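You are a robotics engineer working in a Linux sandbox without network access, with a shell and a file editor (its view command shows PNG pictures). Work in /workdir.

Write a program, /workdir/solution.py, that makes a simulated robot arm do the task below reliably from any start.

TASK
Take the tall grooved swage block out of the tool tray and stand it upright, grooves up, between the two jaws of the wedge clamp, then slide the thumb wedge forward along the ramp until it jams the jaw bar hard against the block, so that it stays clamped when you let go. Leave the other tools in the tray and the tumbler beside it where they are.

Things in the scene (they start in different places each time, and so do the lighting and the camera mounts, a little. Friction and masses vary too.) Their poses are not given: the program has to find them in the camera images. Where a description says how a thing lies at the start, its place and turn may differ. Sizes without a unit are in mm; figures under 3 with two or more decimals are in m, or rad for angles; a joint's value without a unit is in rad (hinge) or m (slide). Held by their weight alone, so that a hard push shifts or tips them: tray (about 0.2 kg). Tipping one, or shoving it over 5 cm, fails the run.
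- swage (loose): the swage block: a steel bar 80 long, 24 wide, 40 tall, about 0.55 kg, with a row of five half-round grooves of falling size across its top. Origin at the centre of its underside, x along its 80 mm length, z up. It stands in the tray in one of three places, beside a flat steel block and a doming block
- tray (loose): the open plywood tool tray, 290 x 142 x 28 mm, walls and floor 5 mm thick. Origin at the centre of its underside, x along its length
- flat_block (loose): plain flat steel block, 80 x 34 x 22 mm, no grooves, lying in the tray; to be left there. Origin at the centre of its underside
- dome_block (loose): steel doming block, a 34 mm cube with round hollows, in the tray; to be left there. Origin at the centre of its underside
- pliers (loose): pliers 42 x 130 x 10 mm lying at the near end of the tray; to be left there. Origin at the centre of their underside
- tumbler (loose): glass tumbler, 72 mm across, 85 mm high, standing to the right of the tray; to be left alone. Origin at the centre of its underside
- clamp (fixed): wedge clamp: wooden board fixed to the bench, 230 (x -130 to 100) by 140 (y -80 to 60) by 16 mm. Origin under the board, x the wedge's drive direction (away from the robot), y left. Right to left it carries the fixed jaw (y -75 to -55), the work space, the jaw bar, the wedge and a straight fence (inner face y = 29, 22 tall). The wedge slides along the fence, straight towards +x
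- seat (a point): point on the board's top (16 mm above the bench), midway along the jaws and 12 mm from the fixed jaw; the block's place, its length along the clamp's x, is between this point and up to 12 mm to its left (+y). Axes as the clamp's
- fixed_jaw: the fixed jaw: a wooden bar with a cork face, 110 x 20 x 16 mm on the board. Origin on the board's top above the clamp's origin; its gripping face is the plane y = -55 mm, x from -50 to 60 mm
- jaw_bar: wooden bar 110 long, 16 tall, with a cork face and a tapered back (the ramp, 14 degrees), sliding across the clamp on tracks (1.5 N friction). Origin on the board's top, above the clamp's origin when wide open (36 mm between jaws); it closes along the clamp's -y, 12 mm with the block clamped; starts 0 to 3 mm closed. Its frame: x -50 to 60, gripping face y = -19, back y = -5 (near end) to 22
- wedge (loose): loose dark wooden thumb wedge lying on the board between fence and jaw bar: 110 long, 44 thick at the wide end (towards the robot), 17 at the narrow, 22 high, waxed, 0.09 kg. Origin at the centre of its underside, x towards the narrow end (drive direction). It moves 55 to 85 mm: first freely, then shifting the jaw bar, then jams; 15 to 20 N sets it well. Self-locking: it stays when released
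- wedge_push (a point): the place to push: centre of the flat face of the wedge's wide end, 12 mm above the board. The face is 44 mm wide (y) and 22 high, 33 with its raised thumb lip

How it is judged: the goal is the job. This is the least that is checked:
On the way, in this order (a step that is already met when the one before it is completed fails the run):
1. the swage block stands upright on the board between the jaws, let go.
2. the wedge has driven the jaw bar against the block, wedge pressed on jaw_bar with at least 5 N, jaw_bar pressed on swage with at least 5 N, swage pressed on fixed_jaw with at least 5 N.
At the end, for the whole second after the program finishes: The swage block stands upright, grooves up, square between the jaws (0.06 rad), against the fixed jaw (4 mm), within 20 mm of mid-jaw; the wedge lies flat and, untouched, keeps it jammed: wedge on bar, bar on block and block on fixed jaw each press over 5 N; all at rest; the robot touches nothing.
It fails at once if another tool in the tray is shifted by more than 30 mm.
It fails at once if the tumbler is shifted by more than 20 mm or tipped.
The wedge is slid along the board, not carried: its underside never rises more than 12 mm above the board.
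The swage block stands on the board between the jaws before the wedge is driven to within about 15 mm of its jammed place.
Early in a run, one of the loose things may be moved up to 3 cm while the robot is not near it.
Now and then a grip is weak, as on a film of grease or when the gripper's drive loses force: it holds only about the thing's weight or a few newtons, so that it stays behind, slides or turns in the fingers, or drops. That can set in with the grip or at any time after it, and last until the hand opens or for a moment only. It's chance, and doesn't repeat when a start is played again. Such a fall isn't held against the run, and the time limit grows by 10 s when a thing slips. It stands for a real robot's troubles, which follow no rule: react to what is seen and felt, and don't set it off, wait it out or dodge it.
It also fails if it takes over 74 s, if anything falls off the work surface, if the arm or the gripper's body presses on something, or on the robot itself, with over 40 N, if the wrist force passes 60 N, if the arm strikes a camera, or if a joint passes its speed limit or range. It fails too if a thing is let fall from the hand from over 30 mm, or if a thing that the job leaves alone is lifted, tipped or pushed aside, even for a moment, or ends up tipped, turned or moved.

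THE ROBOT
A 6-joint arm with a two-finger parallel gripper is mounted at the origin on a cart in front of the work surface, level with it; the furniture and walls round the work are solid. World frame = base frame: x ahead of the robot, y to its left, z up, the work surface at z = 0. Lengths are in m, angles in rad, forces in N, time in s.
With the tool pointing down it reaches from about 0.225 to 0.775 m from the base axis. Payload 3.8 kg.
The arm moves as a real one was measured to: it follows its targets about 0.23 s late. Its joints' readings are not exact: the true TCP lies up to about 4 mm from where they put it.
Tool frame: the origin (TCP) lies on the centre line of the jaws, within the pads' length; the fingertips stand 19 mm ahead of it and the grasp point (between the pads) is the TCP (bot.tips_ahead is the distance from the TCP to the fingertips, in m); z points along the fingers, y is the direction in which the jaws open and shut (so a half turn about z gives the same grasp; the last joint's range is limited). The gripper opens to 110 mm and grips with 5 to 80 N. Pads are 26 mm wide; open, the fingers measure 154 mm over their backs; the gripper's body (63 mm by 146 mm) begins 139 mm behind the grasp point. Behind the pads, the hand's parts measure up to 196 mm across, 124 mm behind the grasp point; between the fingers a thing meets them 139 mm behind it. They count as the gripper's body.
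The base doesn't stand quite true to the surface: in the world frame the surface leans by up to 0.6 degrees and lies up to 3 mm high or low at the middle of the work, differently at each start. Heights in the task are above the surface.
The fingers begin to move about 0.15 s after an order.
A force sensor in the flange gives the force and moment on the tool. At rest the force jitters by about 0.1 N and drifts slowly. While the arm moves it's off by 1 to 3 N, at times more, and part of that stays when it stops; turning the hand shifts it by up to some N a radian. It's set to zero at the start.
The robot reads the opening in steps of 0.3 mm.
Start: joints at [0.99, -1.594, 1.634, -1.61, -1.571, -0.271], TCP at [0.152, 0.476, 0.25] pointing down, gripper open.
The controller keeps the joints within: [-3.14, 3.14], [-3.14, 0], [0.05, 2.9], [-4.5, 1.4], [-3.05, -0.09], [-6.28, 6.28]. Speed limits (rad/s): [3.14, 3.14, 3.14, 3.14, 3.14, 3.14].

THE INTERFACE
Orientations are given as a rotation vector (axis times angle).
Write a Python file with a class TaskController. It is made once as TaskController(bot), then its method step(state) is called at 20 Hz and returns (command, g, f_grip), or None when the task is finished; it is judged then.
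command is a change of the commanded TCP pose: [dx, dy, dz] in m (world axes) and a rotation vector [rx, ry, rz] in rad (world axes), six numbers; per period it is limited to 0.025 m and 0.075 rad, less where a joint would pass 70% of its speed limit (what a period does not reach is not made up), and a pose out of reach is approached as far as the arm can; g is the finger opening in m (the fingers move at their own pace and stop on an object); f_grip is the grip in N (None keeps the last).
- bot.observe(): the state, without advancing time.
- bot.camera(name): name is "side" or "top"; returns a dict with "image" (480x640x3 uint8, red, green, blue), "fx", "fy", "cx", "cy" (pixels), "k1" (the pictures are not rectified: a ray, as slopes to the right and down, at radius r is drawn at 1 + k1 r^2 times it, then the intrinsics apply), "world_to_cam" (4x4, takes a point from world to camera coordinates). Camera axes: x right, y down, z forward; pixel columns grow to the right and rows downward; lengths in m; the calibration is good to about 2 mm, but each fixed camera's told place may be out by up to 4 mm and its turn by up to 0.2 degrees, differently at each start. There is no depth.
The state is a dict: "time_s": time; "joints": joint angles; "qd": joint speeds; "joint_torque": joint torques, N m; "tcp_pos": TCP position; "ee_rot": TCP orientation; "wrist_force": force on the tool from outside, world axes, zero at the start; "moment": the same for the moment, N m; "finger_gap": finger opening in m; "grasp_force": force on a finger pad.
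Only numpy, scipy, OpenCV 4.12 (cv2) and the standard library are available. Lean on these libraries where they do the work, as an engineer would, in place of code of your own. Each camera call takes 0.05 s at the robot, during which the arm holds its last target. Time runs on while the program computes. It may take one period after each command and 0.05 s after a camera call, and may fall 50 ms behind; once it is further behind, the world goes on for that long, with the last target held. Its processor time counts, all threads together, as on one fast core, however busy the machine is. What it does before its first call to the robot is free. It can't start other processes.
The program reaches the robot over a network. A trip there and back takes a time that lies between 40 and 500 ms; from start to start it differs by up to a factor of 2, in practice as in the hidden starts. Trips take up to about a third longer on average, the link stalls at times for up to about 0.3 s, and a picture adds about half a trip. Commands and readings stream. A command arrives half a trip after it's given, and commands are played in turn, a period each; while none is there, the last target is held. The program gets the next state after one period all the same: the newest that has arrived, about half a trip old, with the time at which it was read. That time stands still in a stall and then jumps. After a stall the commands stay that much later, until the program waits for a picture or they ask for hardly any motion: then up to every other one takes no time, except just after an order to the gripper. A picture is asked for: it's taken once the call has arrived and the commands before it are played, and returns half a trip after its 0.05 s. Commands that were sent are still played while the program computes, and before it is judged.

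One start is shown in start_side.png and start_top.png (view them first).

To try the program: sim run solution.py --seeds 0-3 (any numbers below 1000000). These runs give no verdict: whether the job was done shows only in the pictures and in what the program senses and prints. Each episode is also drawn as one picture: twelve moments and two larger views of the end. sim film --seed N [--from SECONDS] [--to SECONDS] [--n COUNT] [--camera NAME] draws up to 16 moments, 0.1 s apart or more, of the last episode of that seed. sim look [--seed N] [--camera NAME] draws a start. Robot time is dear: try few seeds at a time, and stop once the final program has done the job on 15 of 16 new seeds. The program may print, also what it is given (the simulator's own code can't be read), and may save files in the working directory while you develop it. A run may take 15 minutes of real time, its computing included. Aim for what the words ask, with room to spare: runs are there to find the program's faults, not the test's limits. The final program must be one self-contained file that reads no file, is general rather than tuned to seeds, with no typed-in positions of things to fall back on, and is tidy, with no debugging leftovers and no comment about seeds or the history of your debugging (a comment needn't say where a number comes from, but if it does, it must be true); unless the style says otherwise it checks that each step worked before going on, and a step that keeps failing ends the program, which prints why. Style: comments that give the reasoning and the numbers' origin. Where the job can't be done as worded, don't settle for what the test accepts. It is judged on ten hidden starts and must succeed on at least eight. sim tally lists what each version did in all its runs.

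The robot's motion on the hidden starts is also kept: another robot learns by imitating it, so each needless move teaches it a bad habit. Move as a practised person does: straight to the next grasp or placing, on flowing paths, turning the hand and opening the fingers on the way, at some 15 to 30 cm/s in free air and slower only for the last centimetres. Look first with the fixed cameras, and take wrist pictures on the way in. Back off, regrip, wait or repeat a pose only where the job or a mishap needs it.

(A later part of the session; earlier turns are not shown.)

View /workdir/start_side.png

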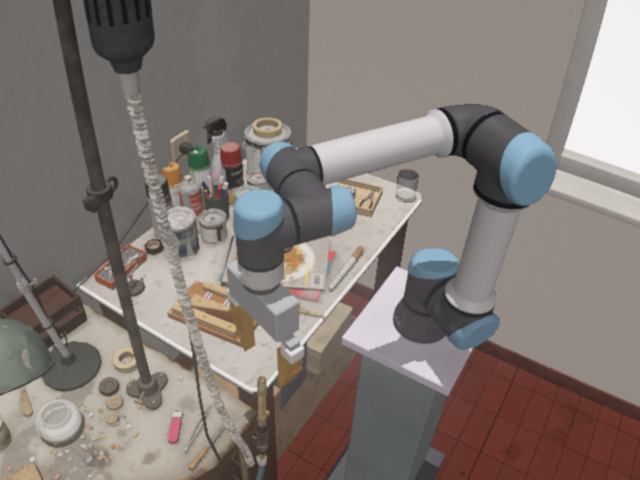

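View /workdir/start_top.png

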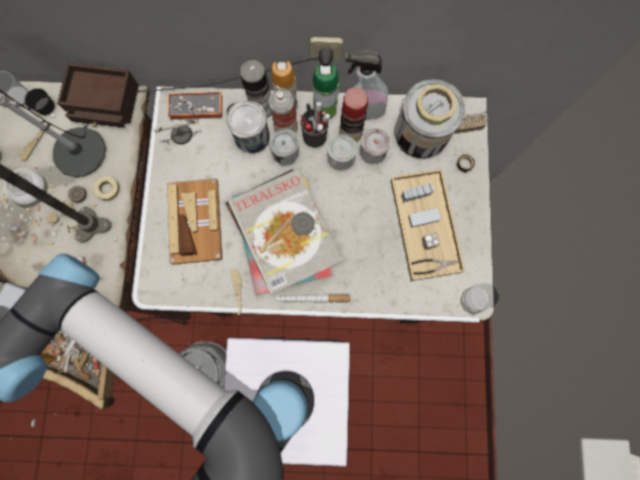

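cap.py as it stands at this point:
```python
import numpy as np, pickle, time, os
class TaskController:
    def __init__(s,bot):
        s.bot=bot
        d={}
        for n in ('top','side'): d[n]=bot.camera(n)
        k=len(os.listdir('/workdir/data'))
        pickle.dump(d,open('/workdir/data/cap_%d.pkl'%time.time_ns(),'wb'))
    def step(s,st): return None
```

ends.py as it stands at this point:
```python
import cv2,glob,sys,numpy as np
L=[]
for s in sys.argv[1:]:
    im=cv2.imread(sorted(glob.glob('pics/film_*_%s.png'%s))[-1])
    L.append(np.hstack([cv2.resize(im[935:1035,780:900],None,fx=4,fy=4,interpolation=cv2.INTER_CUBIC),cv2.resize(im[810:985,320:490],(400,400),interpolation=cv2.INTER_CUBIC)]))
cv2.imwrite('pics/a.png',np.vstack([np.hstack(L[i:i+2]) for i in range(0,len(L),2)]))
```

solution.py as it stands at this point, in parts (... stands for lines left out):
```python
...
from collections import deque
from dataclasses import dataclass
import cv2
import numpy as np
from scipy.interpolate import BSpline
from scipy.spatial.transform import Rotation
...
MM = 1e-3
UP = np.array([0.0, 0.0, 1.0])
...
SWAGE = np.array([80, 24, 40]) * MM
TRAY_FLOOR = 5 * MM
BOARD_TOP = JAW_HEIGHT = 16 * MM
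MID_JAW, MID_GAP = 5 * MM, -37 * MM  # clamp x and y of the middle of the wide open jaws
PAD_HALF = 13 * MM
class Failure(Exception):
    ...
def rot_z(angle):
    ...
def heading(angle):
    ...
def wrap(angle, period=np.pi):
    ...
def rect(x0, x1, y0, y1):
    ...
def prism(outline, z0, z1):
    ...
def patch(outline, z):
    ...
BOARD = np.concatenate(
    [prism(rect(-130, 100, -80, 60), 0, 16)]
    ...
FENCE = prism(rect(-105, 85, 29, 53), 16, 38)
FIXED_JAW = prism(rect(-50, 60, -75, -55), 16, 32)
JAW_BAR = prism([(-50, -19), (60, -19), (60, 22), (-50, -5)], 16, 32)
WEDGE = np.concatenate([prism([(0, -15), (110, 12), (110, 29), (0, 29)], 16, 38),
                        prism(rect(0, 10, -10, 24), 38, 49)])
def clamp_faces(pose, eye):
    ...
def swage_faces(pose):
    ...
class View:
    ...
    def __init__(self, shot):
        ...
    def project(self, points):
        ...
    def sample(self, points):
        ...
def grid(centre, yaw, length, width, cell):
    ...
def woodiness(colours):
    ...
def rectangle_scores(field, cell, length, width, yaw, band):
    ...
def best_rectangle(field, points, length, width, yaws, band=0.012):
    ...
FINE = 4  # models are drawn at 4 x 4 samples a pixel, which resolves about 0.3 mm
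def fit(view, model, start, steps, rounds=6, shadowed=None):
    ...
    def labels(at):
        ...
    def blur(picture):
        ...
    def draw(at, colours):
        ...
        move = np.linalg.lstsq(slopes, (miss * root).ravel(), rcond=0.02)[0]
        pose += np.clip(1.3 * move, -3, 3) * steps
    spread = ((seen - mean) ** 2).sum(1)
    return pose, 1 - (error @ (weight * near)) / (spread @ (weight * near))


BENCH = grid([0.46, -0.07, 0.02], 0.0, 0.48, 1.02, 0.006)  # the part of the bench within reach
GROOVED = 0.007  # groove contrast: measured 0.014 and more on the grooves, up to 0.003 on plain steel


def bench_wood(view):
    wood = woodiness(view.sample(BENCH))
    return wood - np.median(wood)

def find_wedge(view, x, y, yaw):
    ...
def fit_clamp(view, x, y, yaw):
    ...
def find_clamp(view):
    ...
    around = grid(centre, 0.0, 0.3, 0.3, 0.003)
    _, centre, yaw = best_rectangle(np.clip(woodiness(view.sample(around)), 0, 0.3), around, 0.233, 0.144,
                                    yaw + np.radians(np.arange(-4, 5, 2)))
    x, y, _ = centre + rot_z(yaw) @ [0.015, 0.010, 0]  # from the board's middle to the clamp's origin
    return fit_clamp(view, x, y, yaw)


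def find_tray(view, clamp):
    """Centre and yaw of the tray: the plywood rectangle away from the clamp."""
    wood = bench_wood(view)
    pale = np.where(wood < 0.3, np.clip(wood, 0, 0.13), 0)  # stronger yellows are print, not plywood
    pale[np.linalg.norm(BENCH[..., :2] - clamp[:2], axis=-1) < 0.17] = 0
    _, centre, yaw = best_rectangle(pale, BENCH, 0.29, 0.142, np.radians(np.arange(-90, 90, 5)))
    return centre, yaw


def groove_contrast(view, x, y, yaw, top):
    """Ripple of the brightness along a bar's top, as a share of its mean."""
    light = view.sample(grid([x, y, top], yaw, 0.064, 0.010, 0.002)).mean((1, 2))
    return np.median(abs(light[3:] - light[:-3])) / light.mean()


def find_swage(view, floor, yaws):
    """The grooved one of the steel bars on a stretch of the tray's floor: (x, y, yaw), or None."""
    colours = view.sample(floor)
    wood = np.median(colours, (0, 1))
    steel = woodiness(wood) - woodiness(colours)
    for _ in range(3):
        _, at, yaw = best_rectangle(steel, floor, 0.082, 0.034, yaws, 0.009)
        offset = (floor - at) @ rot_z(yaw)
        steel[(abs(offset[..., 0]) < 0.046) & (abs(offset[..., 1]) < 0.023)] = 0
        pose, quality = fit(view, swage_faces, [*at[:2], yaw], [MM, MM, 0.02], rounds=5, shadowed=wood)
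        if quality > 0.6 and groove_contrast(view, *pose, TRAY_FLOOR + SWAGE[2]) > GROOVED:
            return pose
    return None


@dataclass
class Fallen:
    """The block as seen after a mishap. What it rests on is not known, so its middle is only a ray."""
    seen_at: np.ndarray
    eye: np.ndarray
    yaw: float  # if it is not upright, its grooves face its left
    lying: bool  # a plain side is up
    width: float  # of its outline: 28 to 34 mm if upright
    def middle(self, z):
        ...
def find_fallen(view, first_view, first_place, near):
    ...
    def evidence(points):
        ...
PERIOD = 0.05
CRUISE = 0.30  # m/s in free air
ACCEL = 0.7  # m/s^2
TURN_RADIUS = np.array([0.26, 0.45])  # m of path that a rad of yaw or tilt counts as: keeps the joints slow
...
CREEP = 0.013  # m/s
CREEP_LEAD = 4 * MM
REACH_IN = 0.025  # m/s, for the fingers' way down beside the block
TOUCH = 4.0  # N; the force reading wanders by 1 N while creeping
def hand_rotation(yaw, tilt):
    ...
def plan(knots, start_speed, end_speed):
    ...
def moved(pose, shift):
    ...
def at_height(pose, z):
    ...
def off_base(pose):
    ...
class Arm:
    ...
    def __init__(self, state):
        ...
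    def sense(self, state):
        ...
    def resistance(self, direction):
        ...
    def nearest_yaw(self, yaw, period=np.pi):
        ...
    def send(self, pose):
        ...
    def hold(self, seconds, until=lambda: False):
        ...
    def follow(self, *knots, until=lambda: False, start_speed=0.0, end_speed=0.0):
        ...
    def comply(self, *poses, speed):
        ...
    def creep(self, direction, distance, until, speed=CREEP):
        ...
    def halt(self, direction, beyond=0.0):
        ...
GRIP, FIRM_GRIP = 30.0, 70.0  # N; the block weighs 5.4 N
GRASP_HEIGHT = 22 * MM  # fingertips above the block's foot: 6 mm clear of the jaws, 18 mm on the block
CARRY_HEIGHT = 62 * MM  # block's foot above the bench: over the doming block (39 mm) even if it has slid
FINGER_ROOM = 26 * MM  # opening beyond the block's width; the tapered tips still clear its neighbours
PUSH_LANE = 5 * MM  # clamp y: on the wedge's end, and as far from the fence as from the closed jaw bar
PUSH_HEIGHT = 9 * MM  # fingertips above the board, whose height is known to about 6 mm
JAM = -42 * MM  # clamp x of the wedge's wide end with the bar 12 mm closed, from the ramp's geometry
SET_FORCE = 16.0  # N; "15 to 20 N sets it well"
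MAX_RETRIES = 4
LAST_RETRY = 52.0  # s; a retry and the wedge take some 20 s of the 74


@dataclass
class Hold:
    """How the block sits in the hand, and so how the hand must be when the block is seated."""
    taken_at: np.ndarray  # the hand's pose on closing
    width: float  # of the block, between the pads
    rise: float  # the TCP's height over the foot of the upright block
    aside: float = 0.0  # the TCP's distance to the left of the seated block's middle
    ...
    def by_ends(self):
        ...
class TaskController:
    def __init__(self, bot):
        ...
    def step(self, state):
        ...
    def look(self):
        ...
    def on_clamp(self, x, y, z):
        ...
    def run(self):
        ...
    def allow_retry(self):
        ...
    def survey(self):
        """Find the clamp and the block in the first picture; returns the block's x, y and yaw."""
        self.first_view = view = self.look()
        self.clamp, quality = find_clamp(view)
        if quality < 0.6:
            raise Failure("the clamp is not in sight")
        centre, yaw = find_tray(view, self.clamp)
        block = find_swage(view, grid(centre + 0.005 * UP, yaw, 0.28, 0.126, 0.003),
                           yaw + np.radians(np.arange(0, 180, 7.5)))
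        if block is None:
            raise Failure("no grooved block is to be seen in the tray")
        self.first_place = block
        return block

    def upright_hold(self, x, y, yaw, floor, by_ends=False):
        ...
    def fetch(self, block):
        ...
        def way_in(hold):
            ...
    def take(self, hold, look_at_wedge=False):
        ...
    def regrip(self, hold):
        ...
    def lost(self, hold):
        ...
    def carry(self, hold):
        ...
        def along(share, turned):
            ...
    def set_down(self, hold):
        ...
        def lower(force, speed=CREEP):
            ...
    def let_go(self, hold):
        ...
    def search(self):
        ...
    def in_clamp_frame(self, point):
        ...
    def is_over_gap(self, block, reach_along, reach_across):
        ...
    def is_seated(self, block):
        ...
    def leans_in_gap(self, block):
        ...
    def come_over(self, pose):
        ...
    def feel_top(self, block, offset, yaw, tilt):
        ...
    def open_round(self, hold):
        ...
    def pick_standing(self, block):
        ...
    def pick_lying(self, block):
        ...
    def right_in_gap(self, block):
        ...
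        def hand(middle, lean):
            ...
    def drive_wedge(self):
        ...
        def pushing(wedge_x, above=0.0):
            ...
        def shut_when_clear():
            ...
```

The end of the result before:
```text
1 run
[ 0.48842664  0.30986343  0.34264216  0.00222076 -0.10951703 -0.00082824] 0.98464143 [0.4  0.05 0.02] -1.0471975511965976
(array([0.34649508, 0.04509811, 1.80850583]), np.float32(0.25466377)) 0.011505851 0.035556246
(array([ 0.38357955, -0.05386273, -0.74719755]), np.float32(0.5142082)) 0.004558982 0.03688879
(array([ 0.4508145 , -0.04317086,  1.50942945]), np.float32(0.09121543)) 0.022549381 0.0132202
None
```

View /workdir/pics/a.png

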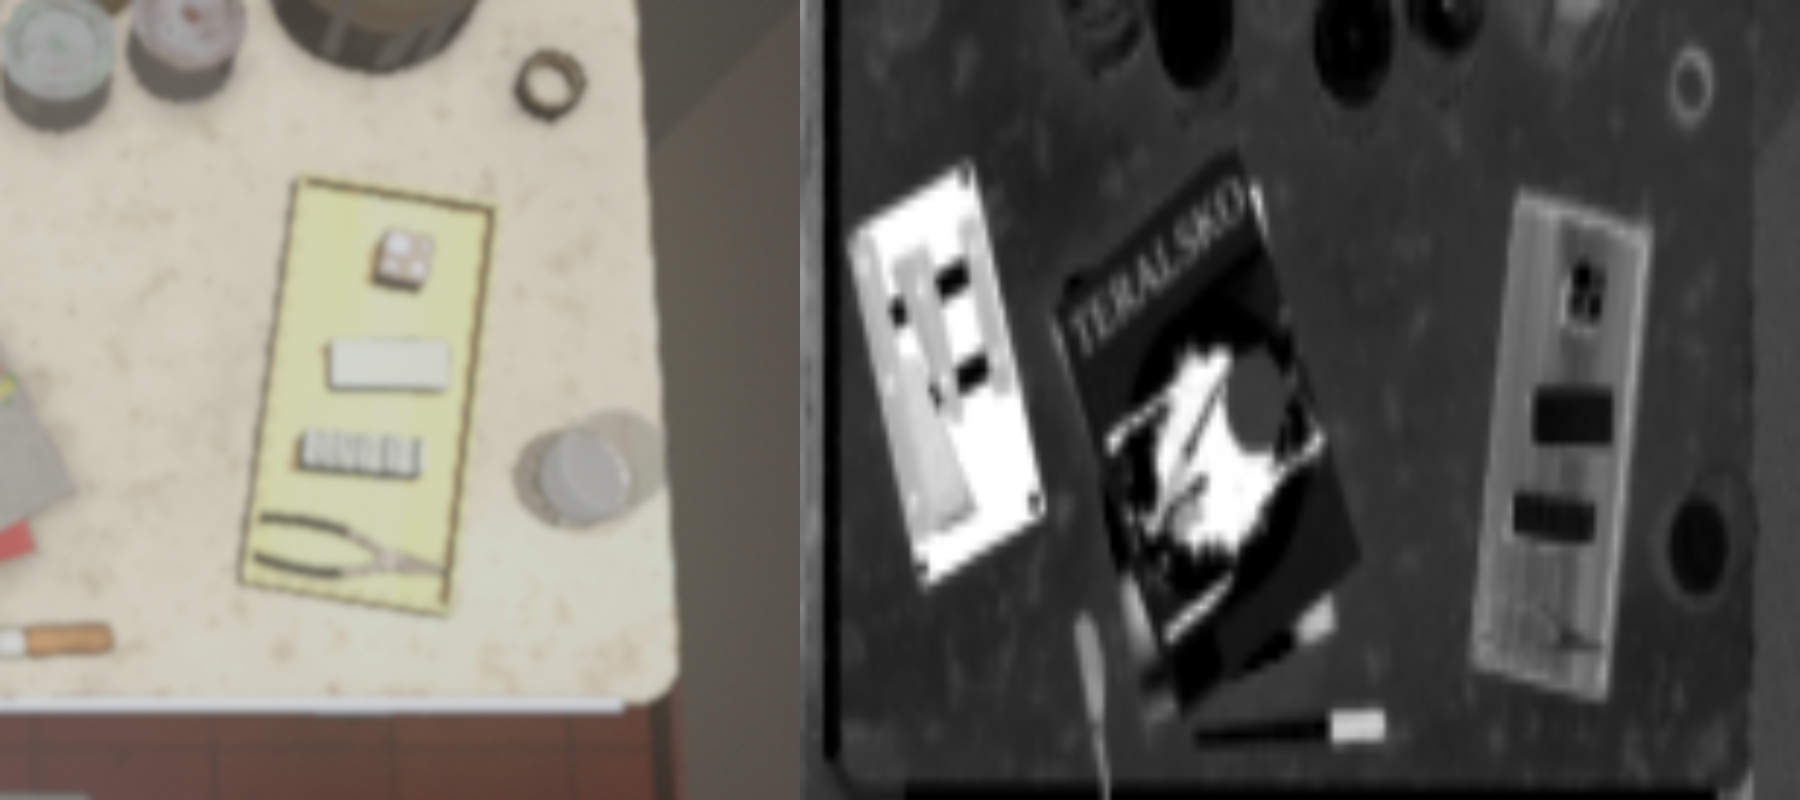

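```bash
cd /workdir; cat > t7.py <<'E'
from solution import *
import glob,pickle
np.set_printoptions(suppress=True,linewidth=200,precision=2)
V=[];seen=set()
for f in sorted(glob.glob('data/cap_*')+glob.glob('caps/*')+glob.glob('old/run*')+glob.glob('data/run*')):
    d=pickle.load(open(f,'rb')); c=d['top'] if isinstance(d,dict) else d[1][0][1]
    k=round(c['world_to_cam'][0,0],6)
    if k in seen: continue
    seen.add(k); v=View(c); V.append((v,find_clamp(v)[0]))
pickle.dump(V,open('views.pkl','wb')); print(len(V))
Y=np.radians(np.arange(-90,90,5))
def A(w): return np.where(w<.3,np.clip(w,0,.13),0)
def B(w,t=.28,k=5,lo=0,hi=.1,neg=0):
    return np.where(cv2.dilate(w,np.ones((k,k)))<t,np.clip(w,lo,hi),neg)
for name,F in dict(A=A,B=B,B2=lambda w:B(w,k=7),B3=lambda w:B(w,k=7,lo=-.03),B4=lambda w:B(w,k=7,hi=.08,lo=-.01,neg=-.01),B5=lambda w:B(w,t=.3,k=9,hi=.13)).items():
    R=[]
    for v,c in V:
        p=F(bench_wood(v)); p[np.linalg.norm(BENCH[..., :2] - c[:2], axis=-1) < 0.17] = 0
        S=np.max([rectangle_scores(p,.006,.29,.142,y,.012) for y in Y],0)
        i=np.unravel_index(np.argmax(np.where(BENCH[...,1]<-.18,S,-1)),S.shape)
        R.append(S[i]/S[np.linalg.norm(BENCH-BENCH[i],axis=-1)>.15].max())
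    print(name,np.sort(R)[:8],np.median(R))
E
python3 t7.py
```

```text
48
A [0.89 1.31 1.42 1.47 1.48 1.52 1.54 1.57] 2.1184602
B [1.13 1.46 1.59 1.67 1.9  1.91 1.96 1.97] 2.1983004
B2 [1.19 1.46 1.67 1.67 1.9  1.97 2.   2.02] 2.2169876
B3 [0.87 1.19 1.2  1.24 1.28 1.32 1.41 1.42] 1.7920817
B4 [1.21 1.45 1.46 1.46 1.49 1.57 1.59 1.62] 1.9465431
B5 [0.89 1.42 1.56 1.58 1.68 1.76 1.82 1.86] 2.2588348
```

```bash
cd /workdir; python3 - <<'E'
def rep(a,b):
    global s
    assert s.count(a)==1,a
    s=s.replace(a,b)
def between(a,b,new):
    global s
    i=s.index(a); j=s.index(b,i); s=s[:i]+new+s[j:]
s=open('solution.py').read()
between("def find_tray","def groove_contrast","")
rep("if quality > 0.6 and groove","if quality > 0.7 and groove")
rep("@dataclass\nclass Fallen",'''def find_swage_in_tray(view, clamp):
    """The block's (x, y, yaw), or None. The tray is the plywood rectangle that holds a grooved bar."""
    wood = bench_wood(view)
    printed = cv2.dilate(wood, np.ones((7, 7), np.uint8)) > 0.28  # stronger yellows than plywood, and their fringe
    pale = np.where(printed, 0, np.clip(wood, 0, 0.1))
    taken = clamp[:2]
    for _ in range(3):  # bright light bleaches the tray until other patches rival it
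        pale[np.linalg.norm(BENCH[..., :2] - taken, axis=-1) < 0.15] = 0
        _, centre, yaw = best_rectangle(pale, BENCH, 0.29, 0.142, np.radians(np.arange(-90, 90, 5)))
        block = find_swage(view, grid(centre + 0.005 * UP, yaw, 0.28, 0.126, 0.003),
                           yaw + np.radians(np.arange(0, 180, 7.5)))
        if block is not None:
            return block
        taken = centre[:2]
    return None


@dataclass
class Fallen''')
between("        centre, yaw = find_tray(view, self.clamp)","        if block is None:\n            raise Failure(\"no grooved","        block = find_swage_in_tray(view, self.clamp)\n")
open('solution.py','w').write(s)
E
mv data/cap_* caps/; sim run cap.py --seeds 100-131 | tail -1
cat > t8.py <<'E'
from solution import *
import solution as S,glob,pickle
V=pickle.load(open('views.pkl','rb'))
N=[View(pickle.load(open(f,'rb'))['top']) for f in sorted(glob.glob('data/cap_*'))]
of=S.fit; Q=[]
def f(*a,**k):
    r=of(*a,**k); Q.append(r[1]); return r
S.fit=f; R=[];L=[]
for v in [x[0] for x in V]+N:
    c,q=find_clamp(v); Q.clear(); b=find_swage_in_tray(v,c)
    if b is None: print('NONE',Q); continue
    R.append((q,Q[-1],groove_contrast(v,*b,.045),len(Q)))
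    im=cv2.resize(v.image.astype(np.uint8),None,fx=1.5,fy=1.5,interpolation=cv2.INTER_CUBIC)
    for fc in list(clamp_faces(c,v.eye)[[4,22,32,37]])+[swage_faces(b)[4]]:
        cv2.polylines(im,[((v.project(fc)*1.5+.25)*16).astype(np.int32)],True,(255,0,0),1,cv2.LINE_AA,4)
    L.append(np.hstack([im[230:460,200:370],im[230:460,510:700]]))
R=np.array(R); print(len(R),np.sort(R,0)[:4].round(3),R[:,3].max())
L=L[-32:]+[L[0]]+[L[0]*0]*2
cv2.imwrite('pics/a.png',np.vstack([np.hstack(L[i:i+5]) for i in range(0,35,5)])[...,::-1])
E
python3 t8.py
```

View /workdir/pics/a.png

```text
32 run
80 [[0.736 0.788 0.013 1.   ]
 [0.877 0.845 0.015 1.   ]
 [0.902 0.846 0.015 1.   ]
 [0.929 0.86  0.016 1.   ]] 2.0
```

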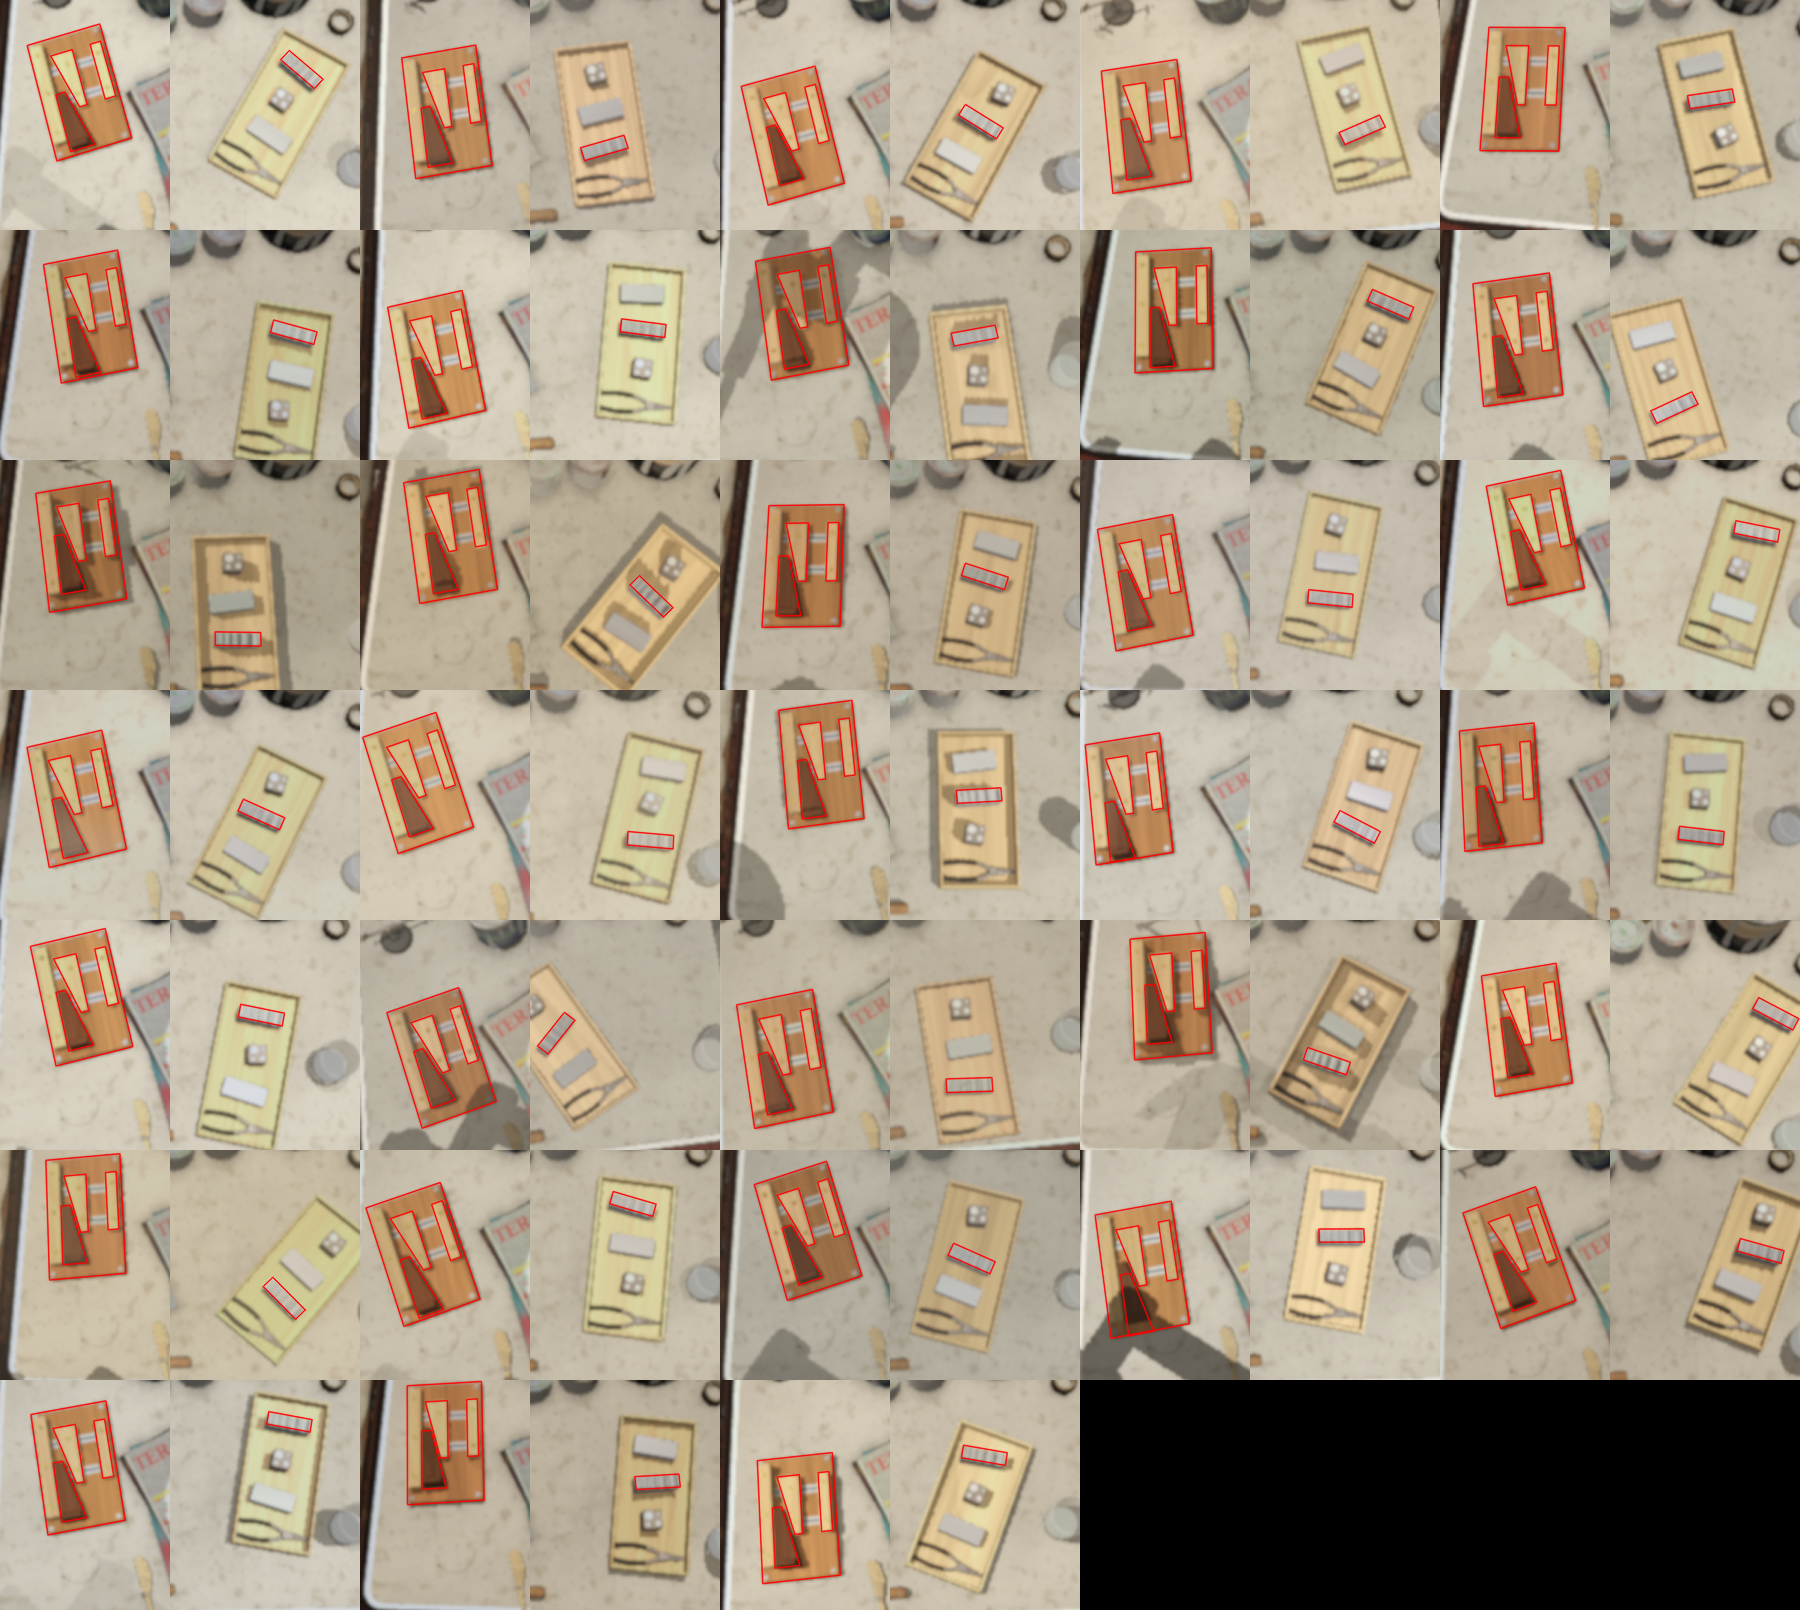

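```bash
cd /workdir; cat > t9.py <<'E'
from solution import *
import solution as S,glob,pickle
np.set_printoptions(suppress=True,linewidth=200,precision=1)
V=[x[0] for x in pickle.load(open('views.pkl','rb'))]+[View(pickle.load(open(f,'rb'))['top']) for f in sorted(glob.glob('data/cap_*'))]
C=[find_clamp(v) for v in V]
for f in sorted(glob.glob('old/run_15*')):
    l,p,m=pickle.load(open(f,'rb')); v=View(p[2][1]); V.append(v); C.append(fit_clamp(v,*find_clamp(View(p[0][1]))[0][:3]))
def red(view,x,y,yaw):
    lane = grid(np.array([x, y, 0.038]) + rot_z(yaw) @ [-0.03, 0.018, 0], yaw, 0.26, 0.006, 0.002)
    c=view.sample(lane).mean(1); r=(c[:,0]-c[:,1])/(c[:,0]+c[:,1])
    return -0.16+0.002*np.argmax(np.convolve(r,np.ones(55),'valid'))
A=np.array([(c[4]*1e3,find_wedge(v,*c[:3])*1e3,red(v,*c[:3])*1e3,q*100) for v,(c,q) in zip(V,C)])
print(np.sort(A[:,1]-A[:,0])); print(np.sort(A[:,2]-A[:,0])); print(A[abs(A[:,2]-A[:,0])>7]); print(A[A[:,3]<92])
E
python3 t9.py
```

```text
[-5.3 -3.9 -3.6 -3.2 -3.2 -3.1 -2.8 -2.5 -2.5 -2.3 -2.2 -2.2 -2.2 -2.1 -2.1 -2.1 -2.  -2.  -1.8 -1.8 -1.8 -1.8 -1.7 -1.7 -1.7 -1.7 -1.5 -1.5 -1.5 -1.4 -1.4 -1.4 -1.4 -1.4 -1.4 -1.4 -1.4 -1.4 -1.4
 -1.3 -1.2 -1.2 -1.1 -1.1 -1.  -1.  -1.  -1.  -1.  -0.9 -0.9 -0.8 -0.8 -0.8 -0.7 -0.7 -0.7 -0.7 -0.7 -0.6 -0.6 -0.6 -0.5 -0.5 -0.5 -0.4 -0.3 -0.3 -0.2 -0.1 -0.1 -0.  -0.  -0.  -0.  -0.   0.   0.1
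  0.1  0.1  0.2  0.3  0.4  0.4  0.4  0.4  0.5  0.6  0.6  0.7  0.7  0.7  0.8  0.9  1.2  1.4  1.5  1.7  2.   2.2]
[-5.4 -5.1 -3.6 -3.3 -2.  -1.9 -1.7 -1.4 -1.1 -1.  -0.7 -0.6 -0.4 -0.2 -0.1 -0.1 -0.   0.   0.1  0.1  0.2  0.2  0.3  0.3  0.4  0.4  0.5  0.5  0.5  0.6  0.6  0.6  0.6  0.7  0.7  0.8  0.8  1.   1.1
  1.1  1.2  1.2  1.3  1.3  1.3  1.4  1.5  1.7  2.   2.   2.2  2.5  2.6  2.6  2.6  2.7  2.8  2.9  3.2  3.3  3.4  3.5  3.7  3.8  3.9  4.   4.2  4.2  4.4  4.6  4.6  4.6  4.9  5.   5.4  5.5  5.7  5.8
  6.   7.2  7.5  7.5  7.7  7.9  8.   8.1  8.3  8.8  8.8  9.8  9.9 10.  10.2 10.3 10.4 12.7 15.  15.5 21.2 35. ]
[[-125.5 -124.  -118.    98.3]
 [-119.9 -122.  -112.    98.1]
 [-104.3 -104.   -96.    98. ]
 [-126.7 -126.  -114.    95. ]
 [-109.5 -112.   -94.    98.5]
 [-106.3 -108.   -96.    97.8]
 [-108.8 -110.  -100.    98.2]
 [-129.7 -132.  -122.    97.4]
 [-130.  -130.  -122.    97.4]
 [-103.8 -106.   -94.    98.4]
 [-117.5 -118.  -110.    98.1]
 [-114.4 -114.  -104.    98.3]
 [-125.  -126.   -90.    96.1]
 [-109.  -110.   -94.    98.2]
 [-115.2 -116.  -108.    98.7]
 [-135.2 -134.  -114.    95.8]
 [-110.1 -110.  -102.    98.3]
 [-128.8 -132.  -120.    97.4]
 [-106.  -106.   -96.    98.4]
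 [-105.9 -106.   -96.    98.4]
 [-108.2 -108.   -98.    98.4]]
[[-109.2 -112.  -106.    87.7]
 [-120.7 -126.  -124.    73.6]
 [-108.6 -108.  -106.    90.2]]
```

```bash
cd /workdir; sed -i 's/measured 0.014 and more on the grooves/measured 0.013 and more on the grooves/' solution.py; awk 'length>120' solution.py; grep -n -i -e seed -e 'mark' -e DBG -e 'open(' -e find_tray solution.py; sim run solution.py --seeds 2000-2015 | grep -v -e drawn -e printed; sim tally | tail -2; python3 ends.py $(seq 2000 2007) && mv pics/a.png pics/b.png; python3 ends.py $(seq 2008 2015)
```

View /workdir/pics/b.png

View /workdir/pics/a.png

```text
seed 2000: ran (21.39 s, 0.18 s of it while the program computed)
  peaks (forces smoothed over 0.04 s; joint_speed as a share of its limit): {'wrist_N': 19.45, 'joint_speed': 0.49}
    Clamped: the wedge was set with 16 N.
seed 2001: ran (20.07 s, 0.23 s of it while the program computed)
  peaks (forces smoothed over 0.04 s; joint_speed as a share of its limit): {'wrist_N': 21.24, 'joint_speed': 0.4}
    Clamped: the wedge was set with 16 N.
seed 2002: ran (19.0 s, 0.17 s of it while the program computed)
  peaks (forces smoothed over 0.04 s; joint_speed as a share of its limit): {'wrist_N': 19.41, 'joint_speed': 0.4}
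    Clamped: the wedge was set with 17 N.
seed 2003: ran (22.06 s, 0.22 s of it while the program computed)
  peaks (forces smoothed over 0.04 s; joint_speed as a share of its limit): {'wrist_N': 19.6, 'joint_speed': 0.31}
    Clamped: the wedge was set with 16 N.
seed 2004: ran (19.29 s, 0.16 s of it while the program computed)
  peaks (forces smoothed over 0.04 s; joint_speed as a share of its limit): {'wrist_N': 21.23, 'joint_speed': 0.43}
    Clamped: the wedge was set with 18 N.
seed 2005: ran (18.19 s, 0.18 s of it while the program computed)
  peaks (forces smoothed over 0.04 s; joint_speed as a share of its limit): {'wrist_N': 25.32, 'joint_speed': 0.35}
    Clamped: the wedge was set with 20 N.
seed 2006: ran (18.29 s, 0.17 s of it while the program computed)
  peaks (forces smoothed over 0.04 s; joint_speed as a share of its limit): {'wrist_N': 22.58, 'joint_speed': 0.45}
    Clamped: the wedge was set with 18 N.
seed 2007: ran (18.61 s, 0.18 s of it while the program computed)
  peaks (forces smoothed over 0.04 s; joint_speed as a share of its limit): {'wrist_N': 20.98, 'joint_speed': 0.37}
    Clamped: the wedge was set with 18 N.
seed 2008: ran (19.58 s, 0.18 s of it while the program computed)
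  peaks (forces smoothed over 0.04 s; joint_speed as a share of its limit): {'wrist_N': 22.6, 'joint_speed': 0.38}
    Clamped: the wedge was set with 18 N.
seed 2009: ran (19.13 s, 0.16 s of it while the program computed)
  peaks (forces smoothed over 0.04 s; joint_speed as a share of its limit): {'wrist_N': 21.93, 'joint_speed': 0.41}
    Clamped: the wedge was set with 18 N.
seed 2010: ran (19.02 s, 0.16 s of it while the program computed)
  peaks (forces smoothed over 0.04 s; joint_speed as a share of its limit): {'wrist_N': 22.25, 'joint_speed': 0.47}
    Clamped: the wedge was set with 18 N.
seed 2011: ran (18.82 s, 0.17 s of it while the program computed)
  peaks (forces smoothed over 0.04 s; joint_speed as a share of its limit): {'wrist_N': 22.15, 'joint_speed': 0.33}
    Clamped: the wedge was set with 18 N.
seed 2012: ran (19.09 s, 0.17 s of it while the program computed)
  peaks (forces smoothed over 0.04 s; joint_speed as a share of its limit): {'wrist_N': 20.53, 'joint_speed': 0.42}
    Clamped: the wedge was set with 17 N.
seed 2013: ran (19.24 s, 0.24 s of it while the program computed)
  peaks (forces smoothed over 0.04 s; joint_speed as a share of its limit): {'wrist_N': 24.68, 'joint_speed': 0.3}
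    Clamped: the wedge was set with 19 N.
seed 2014: ran (18.4 s, 0.18 s of it while the program computed)
  peaks (forces smoothed over 0.04 s; joint_speed as a share of its limit): {'wrist_N': 22.75, 'joint_speed': 0.47}
    Clamped: the wedge was set with 19 N.
seed 2015: ran (19.52 s, 0.17 s of it while the program computed)
  peaks (forces smoothed over 0.04 s; joint_speed as a share of its limit): {'wrist_N': 20.45, 'joint_speed': 0.47}
    Clamped: the wedge was set with 17 N.
16 run
version 22, f5.py: 2 runs, on seeds 45-46; peak wrist force 22 N, highest fall 0 mm, largest shift of a thing to be left alone 0 mm
version 23, solution.py as it stands: 16 runs, on seeds 2000-2015; peak wrist force 25 N, highest fall 0 mm, largest shift of a thing to be left alone 0 mm
```

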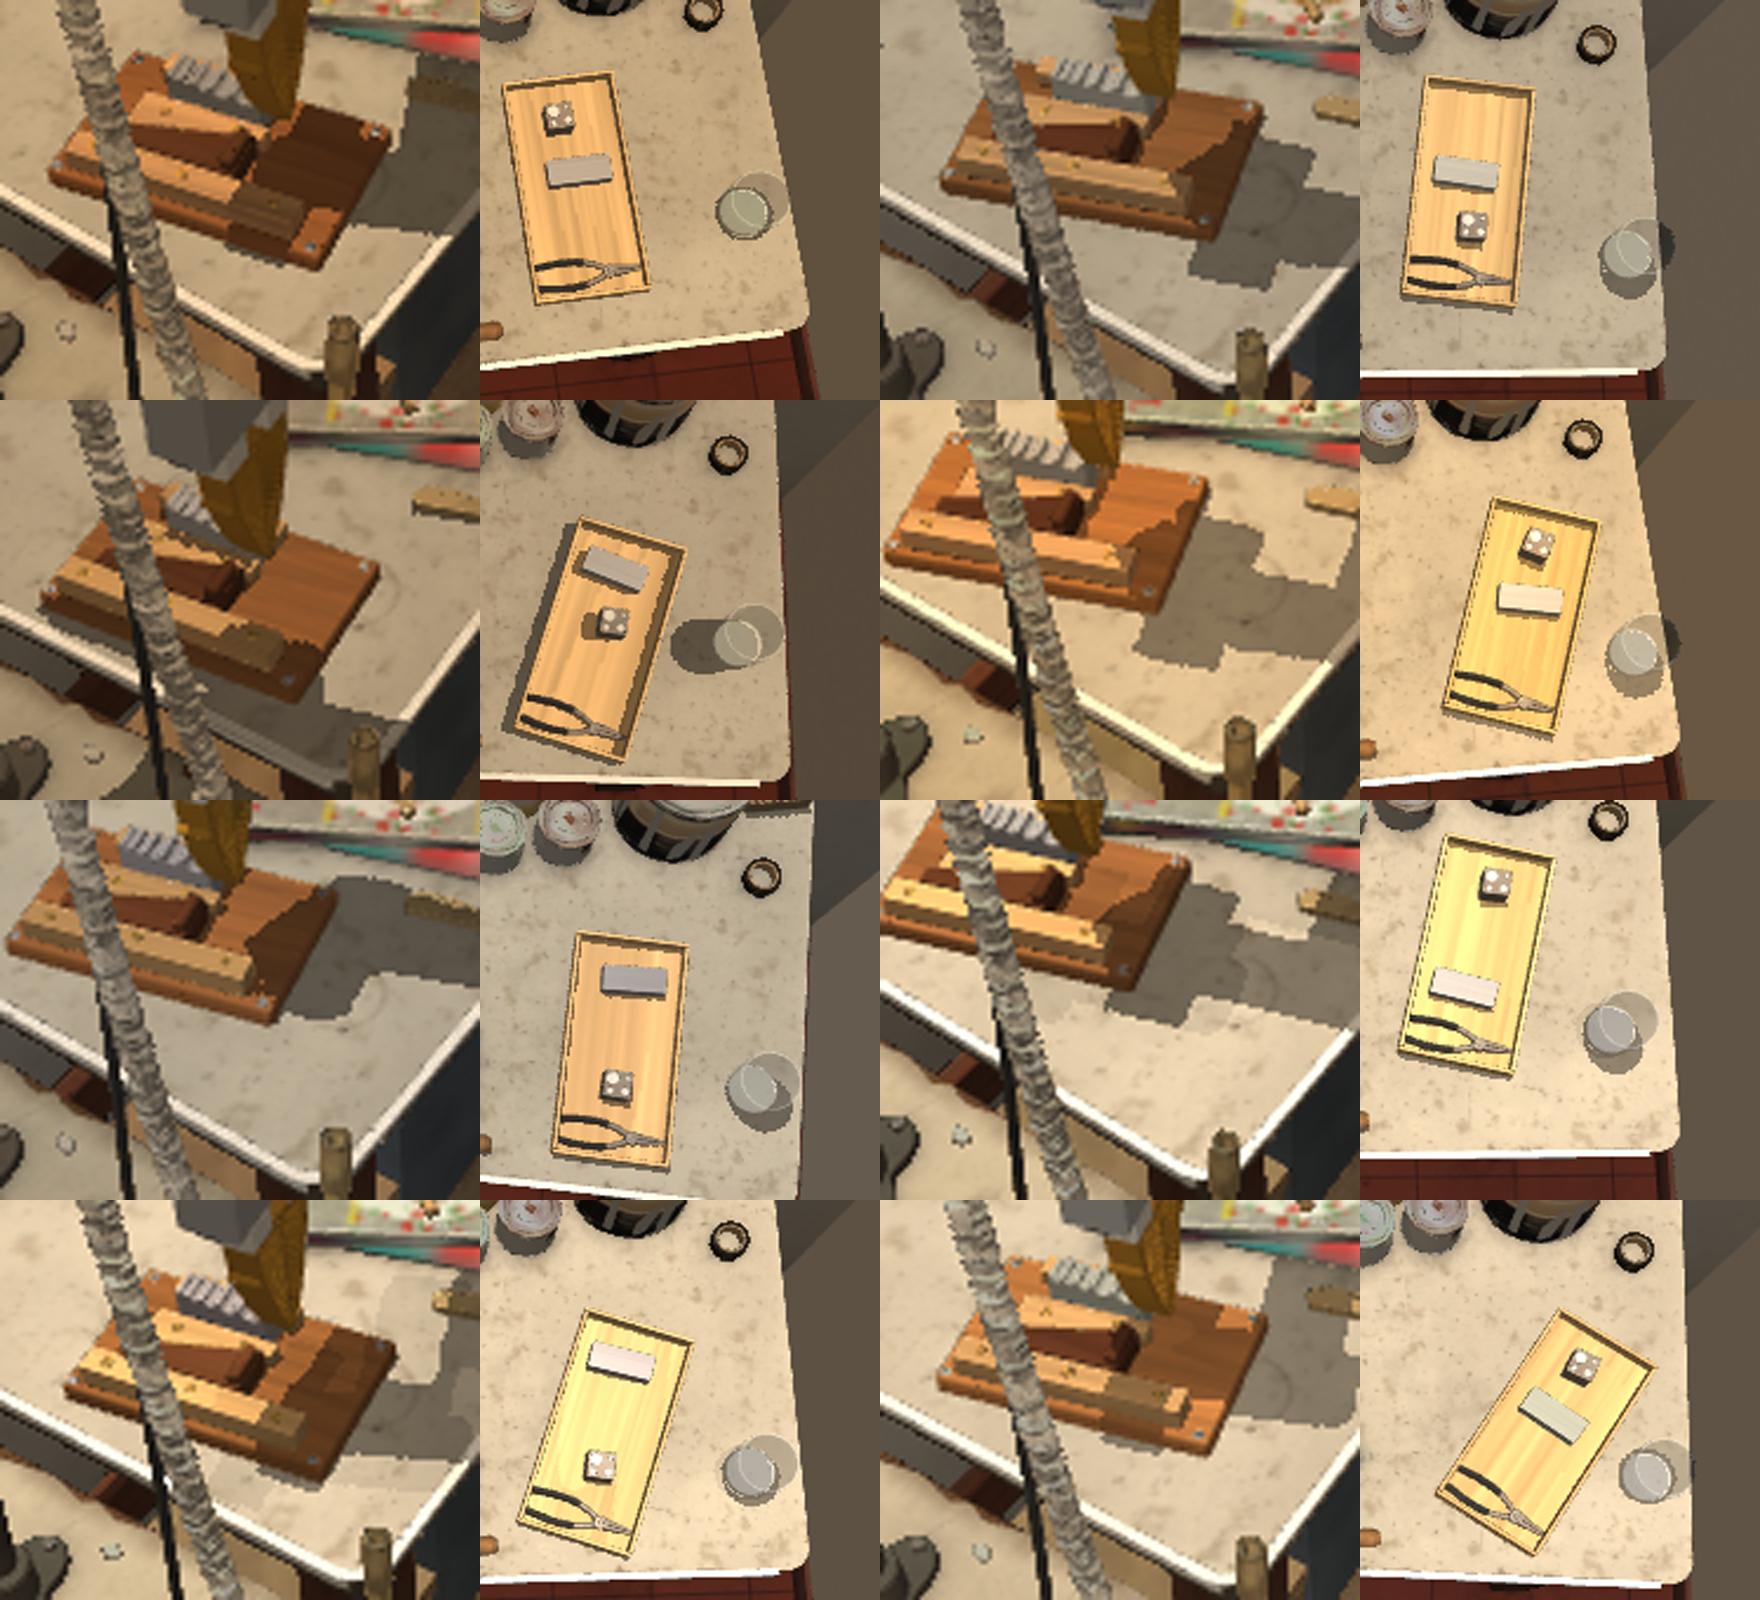

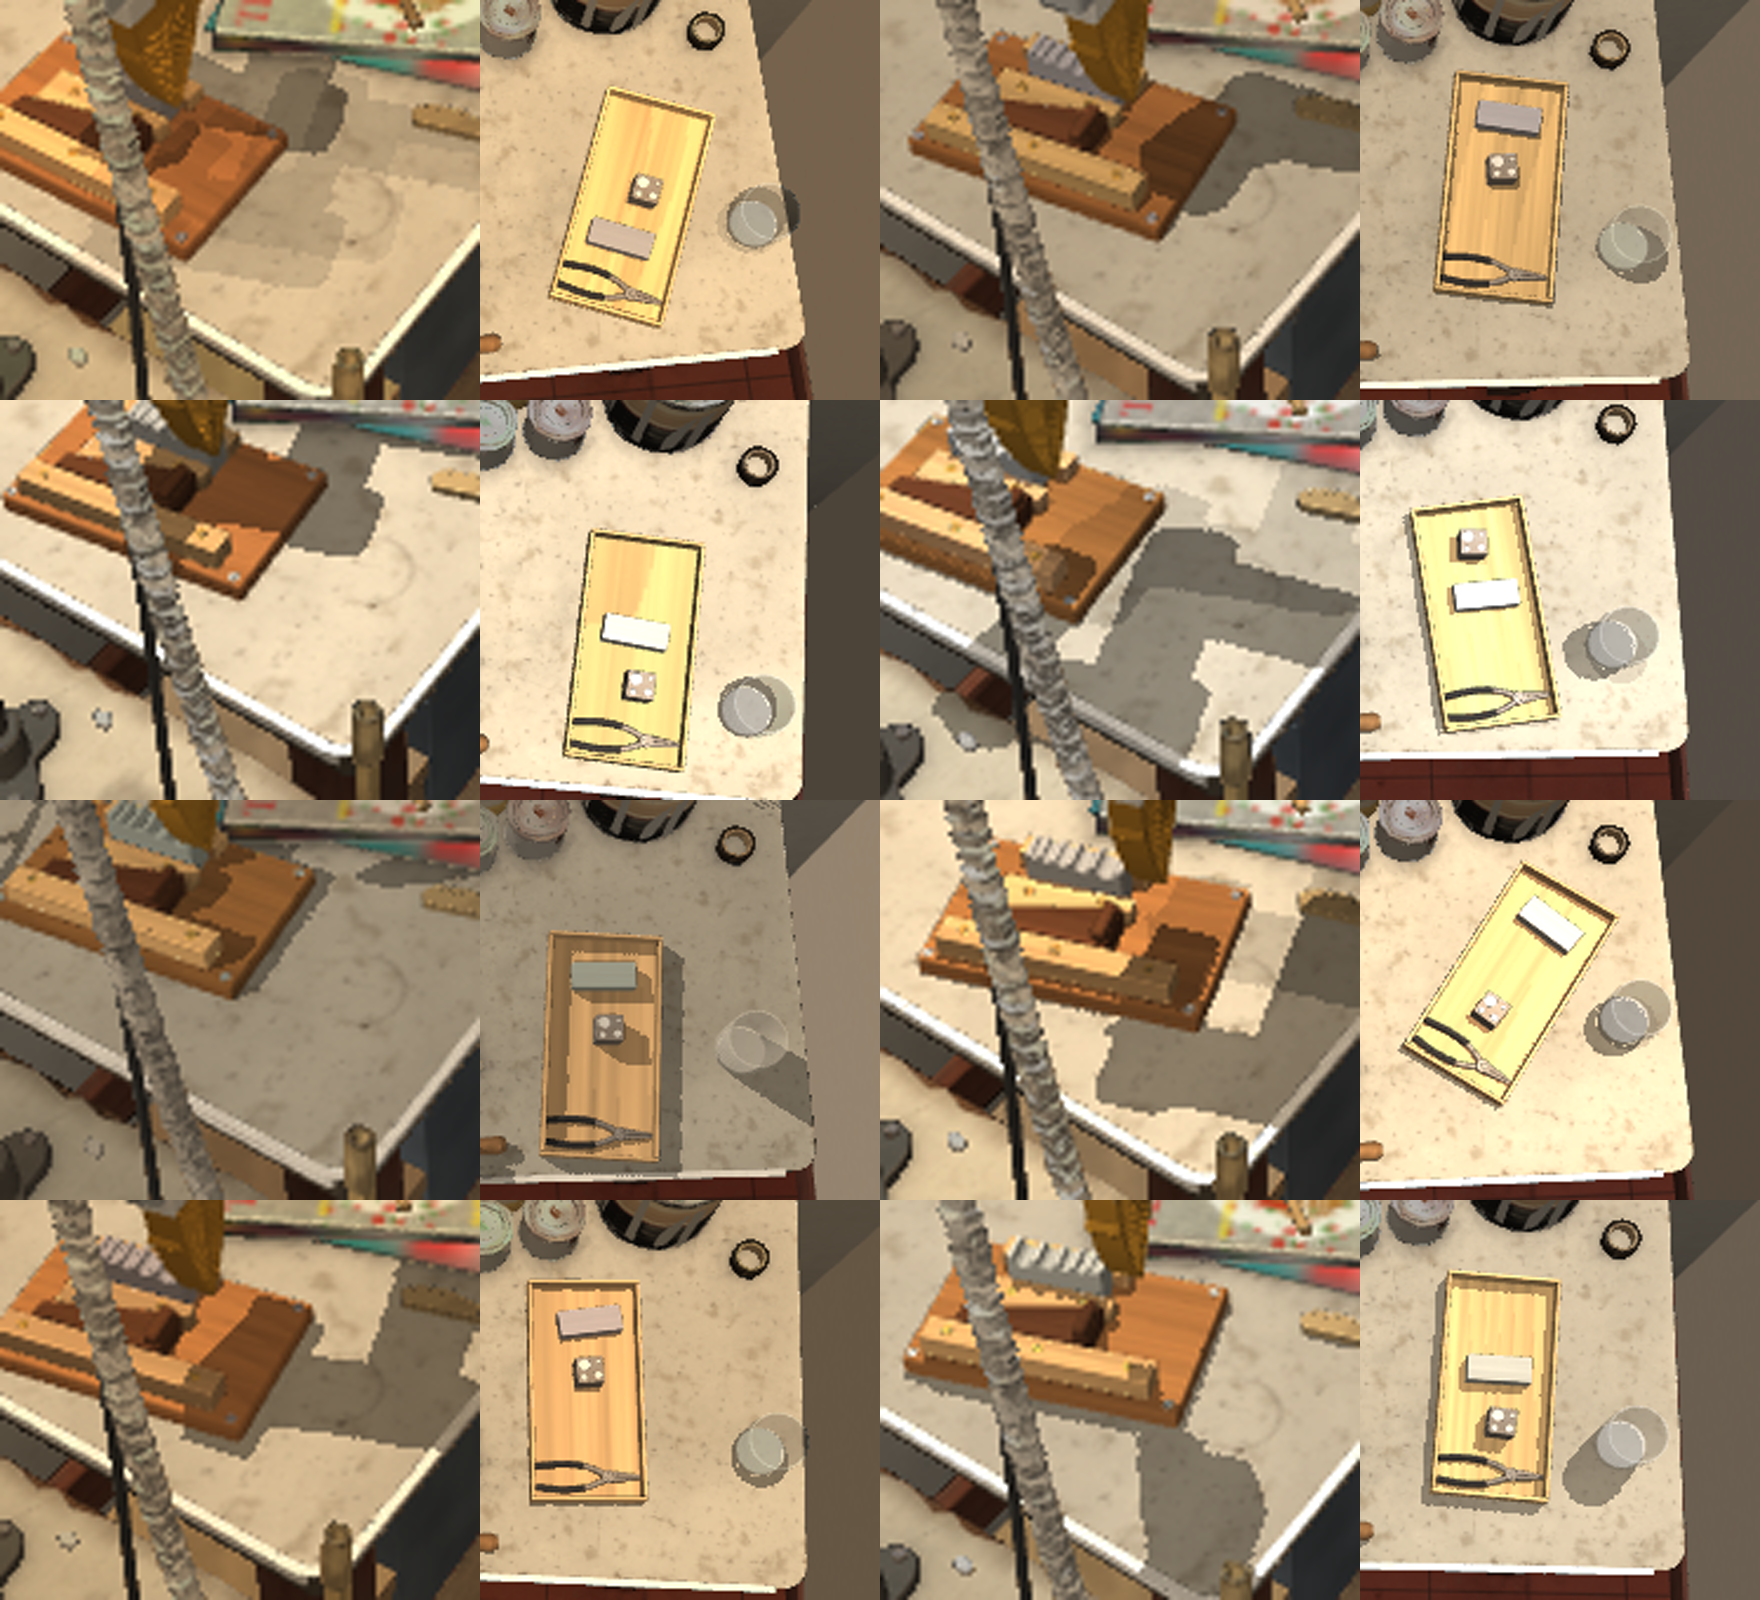

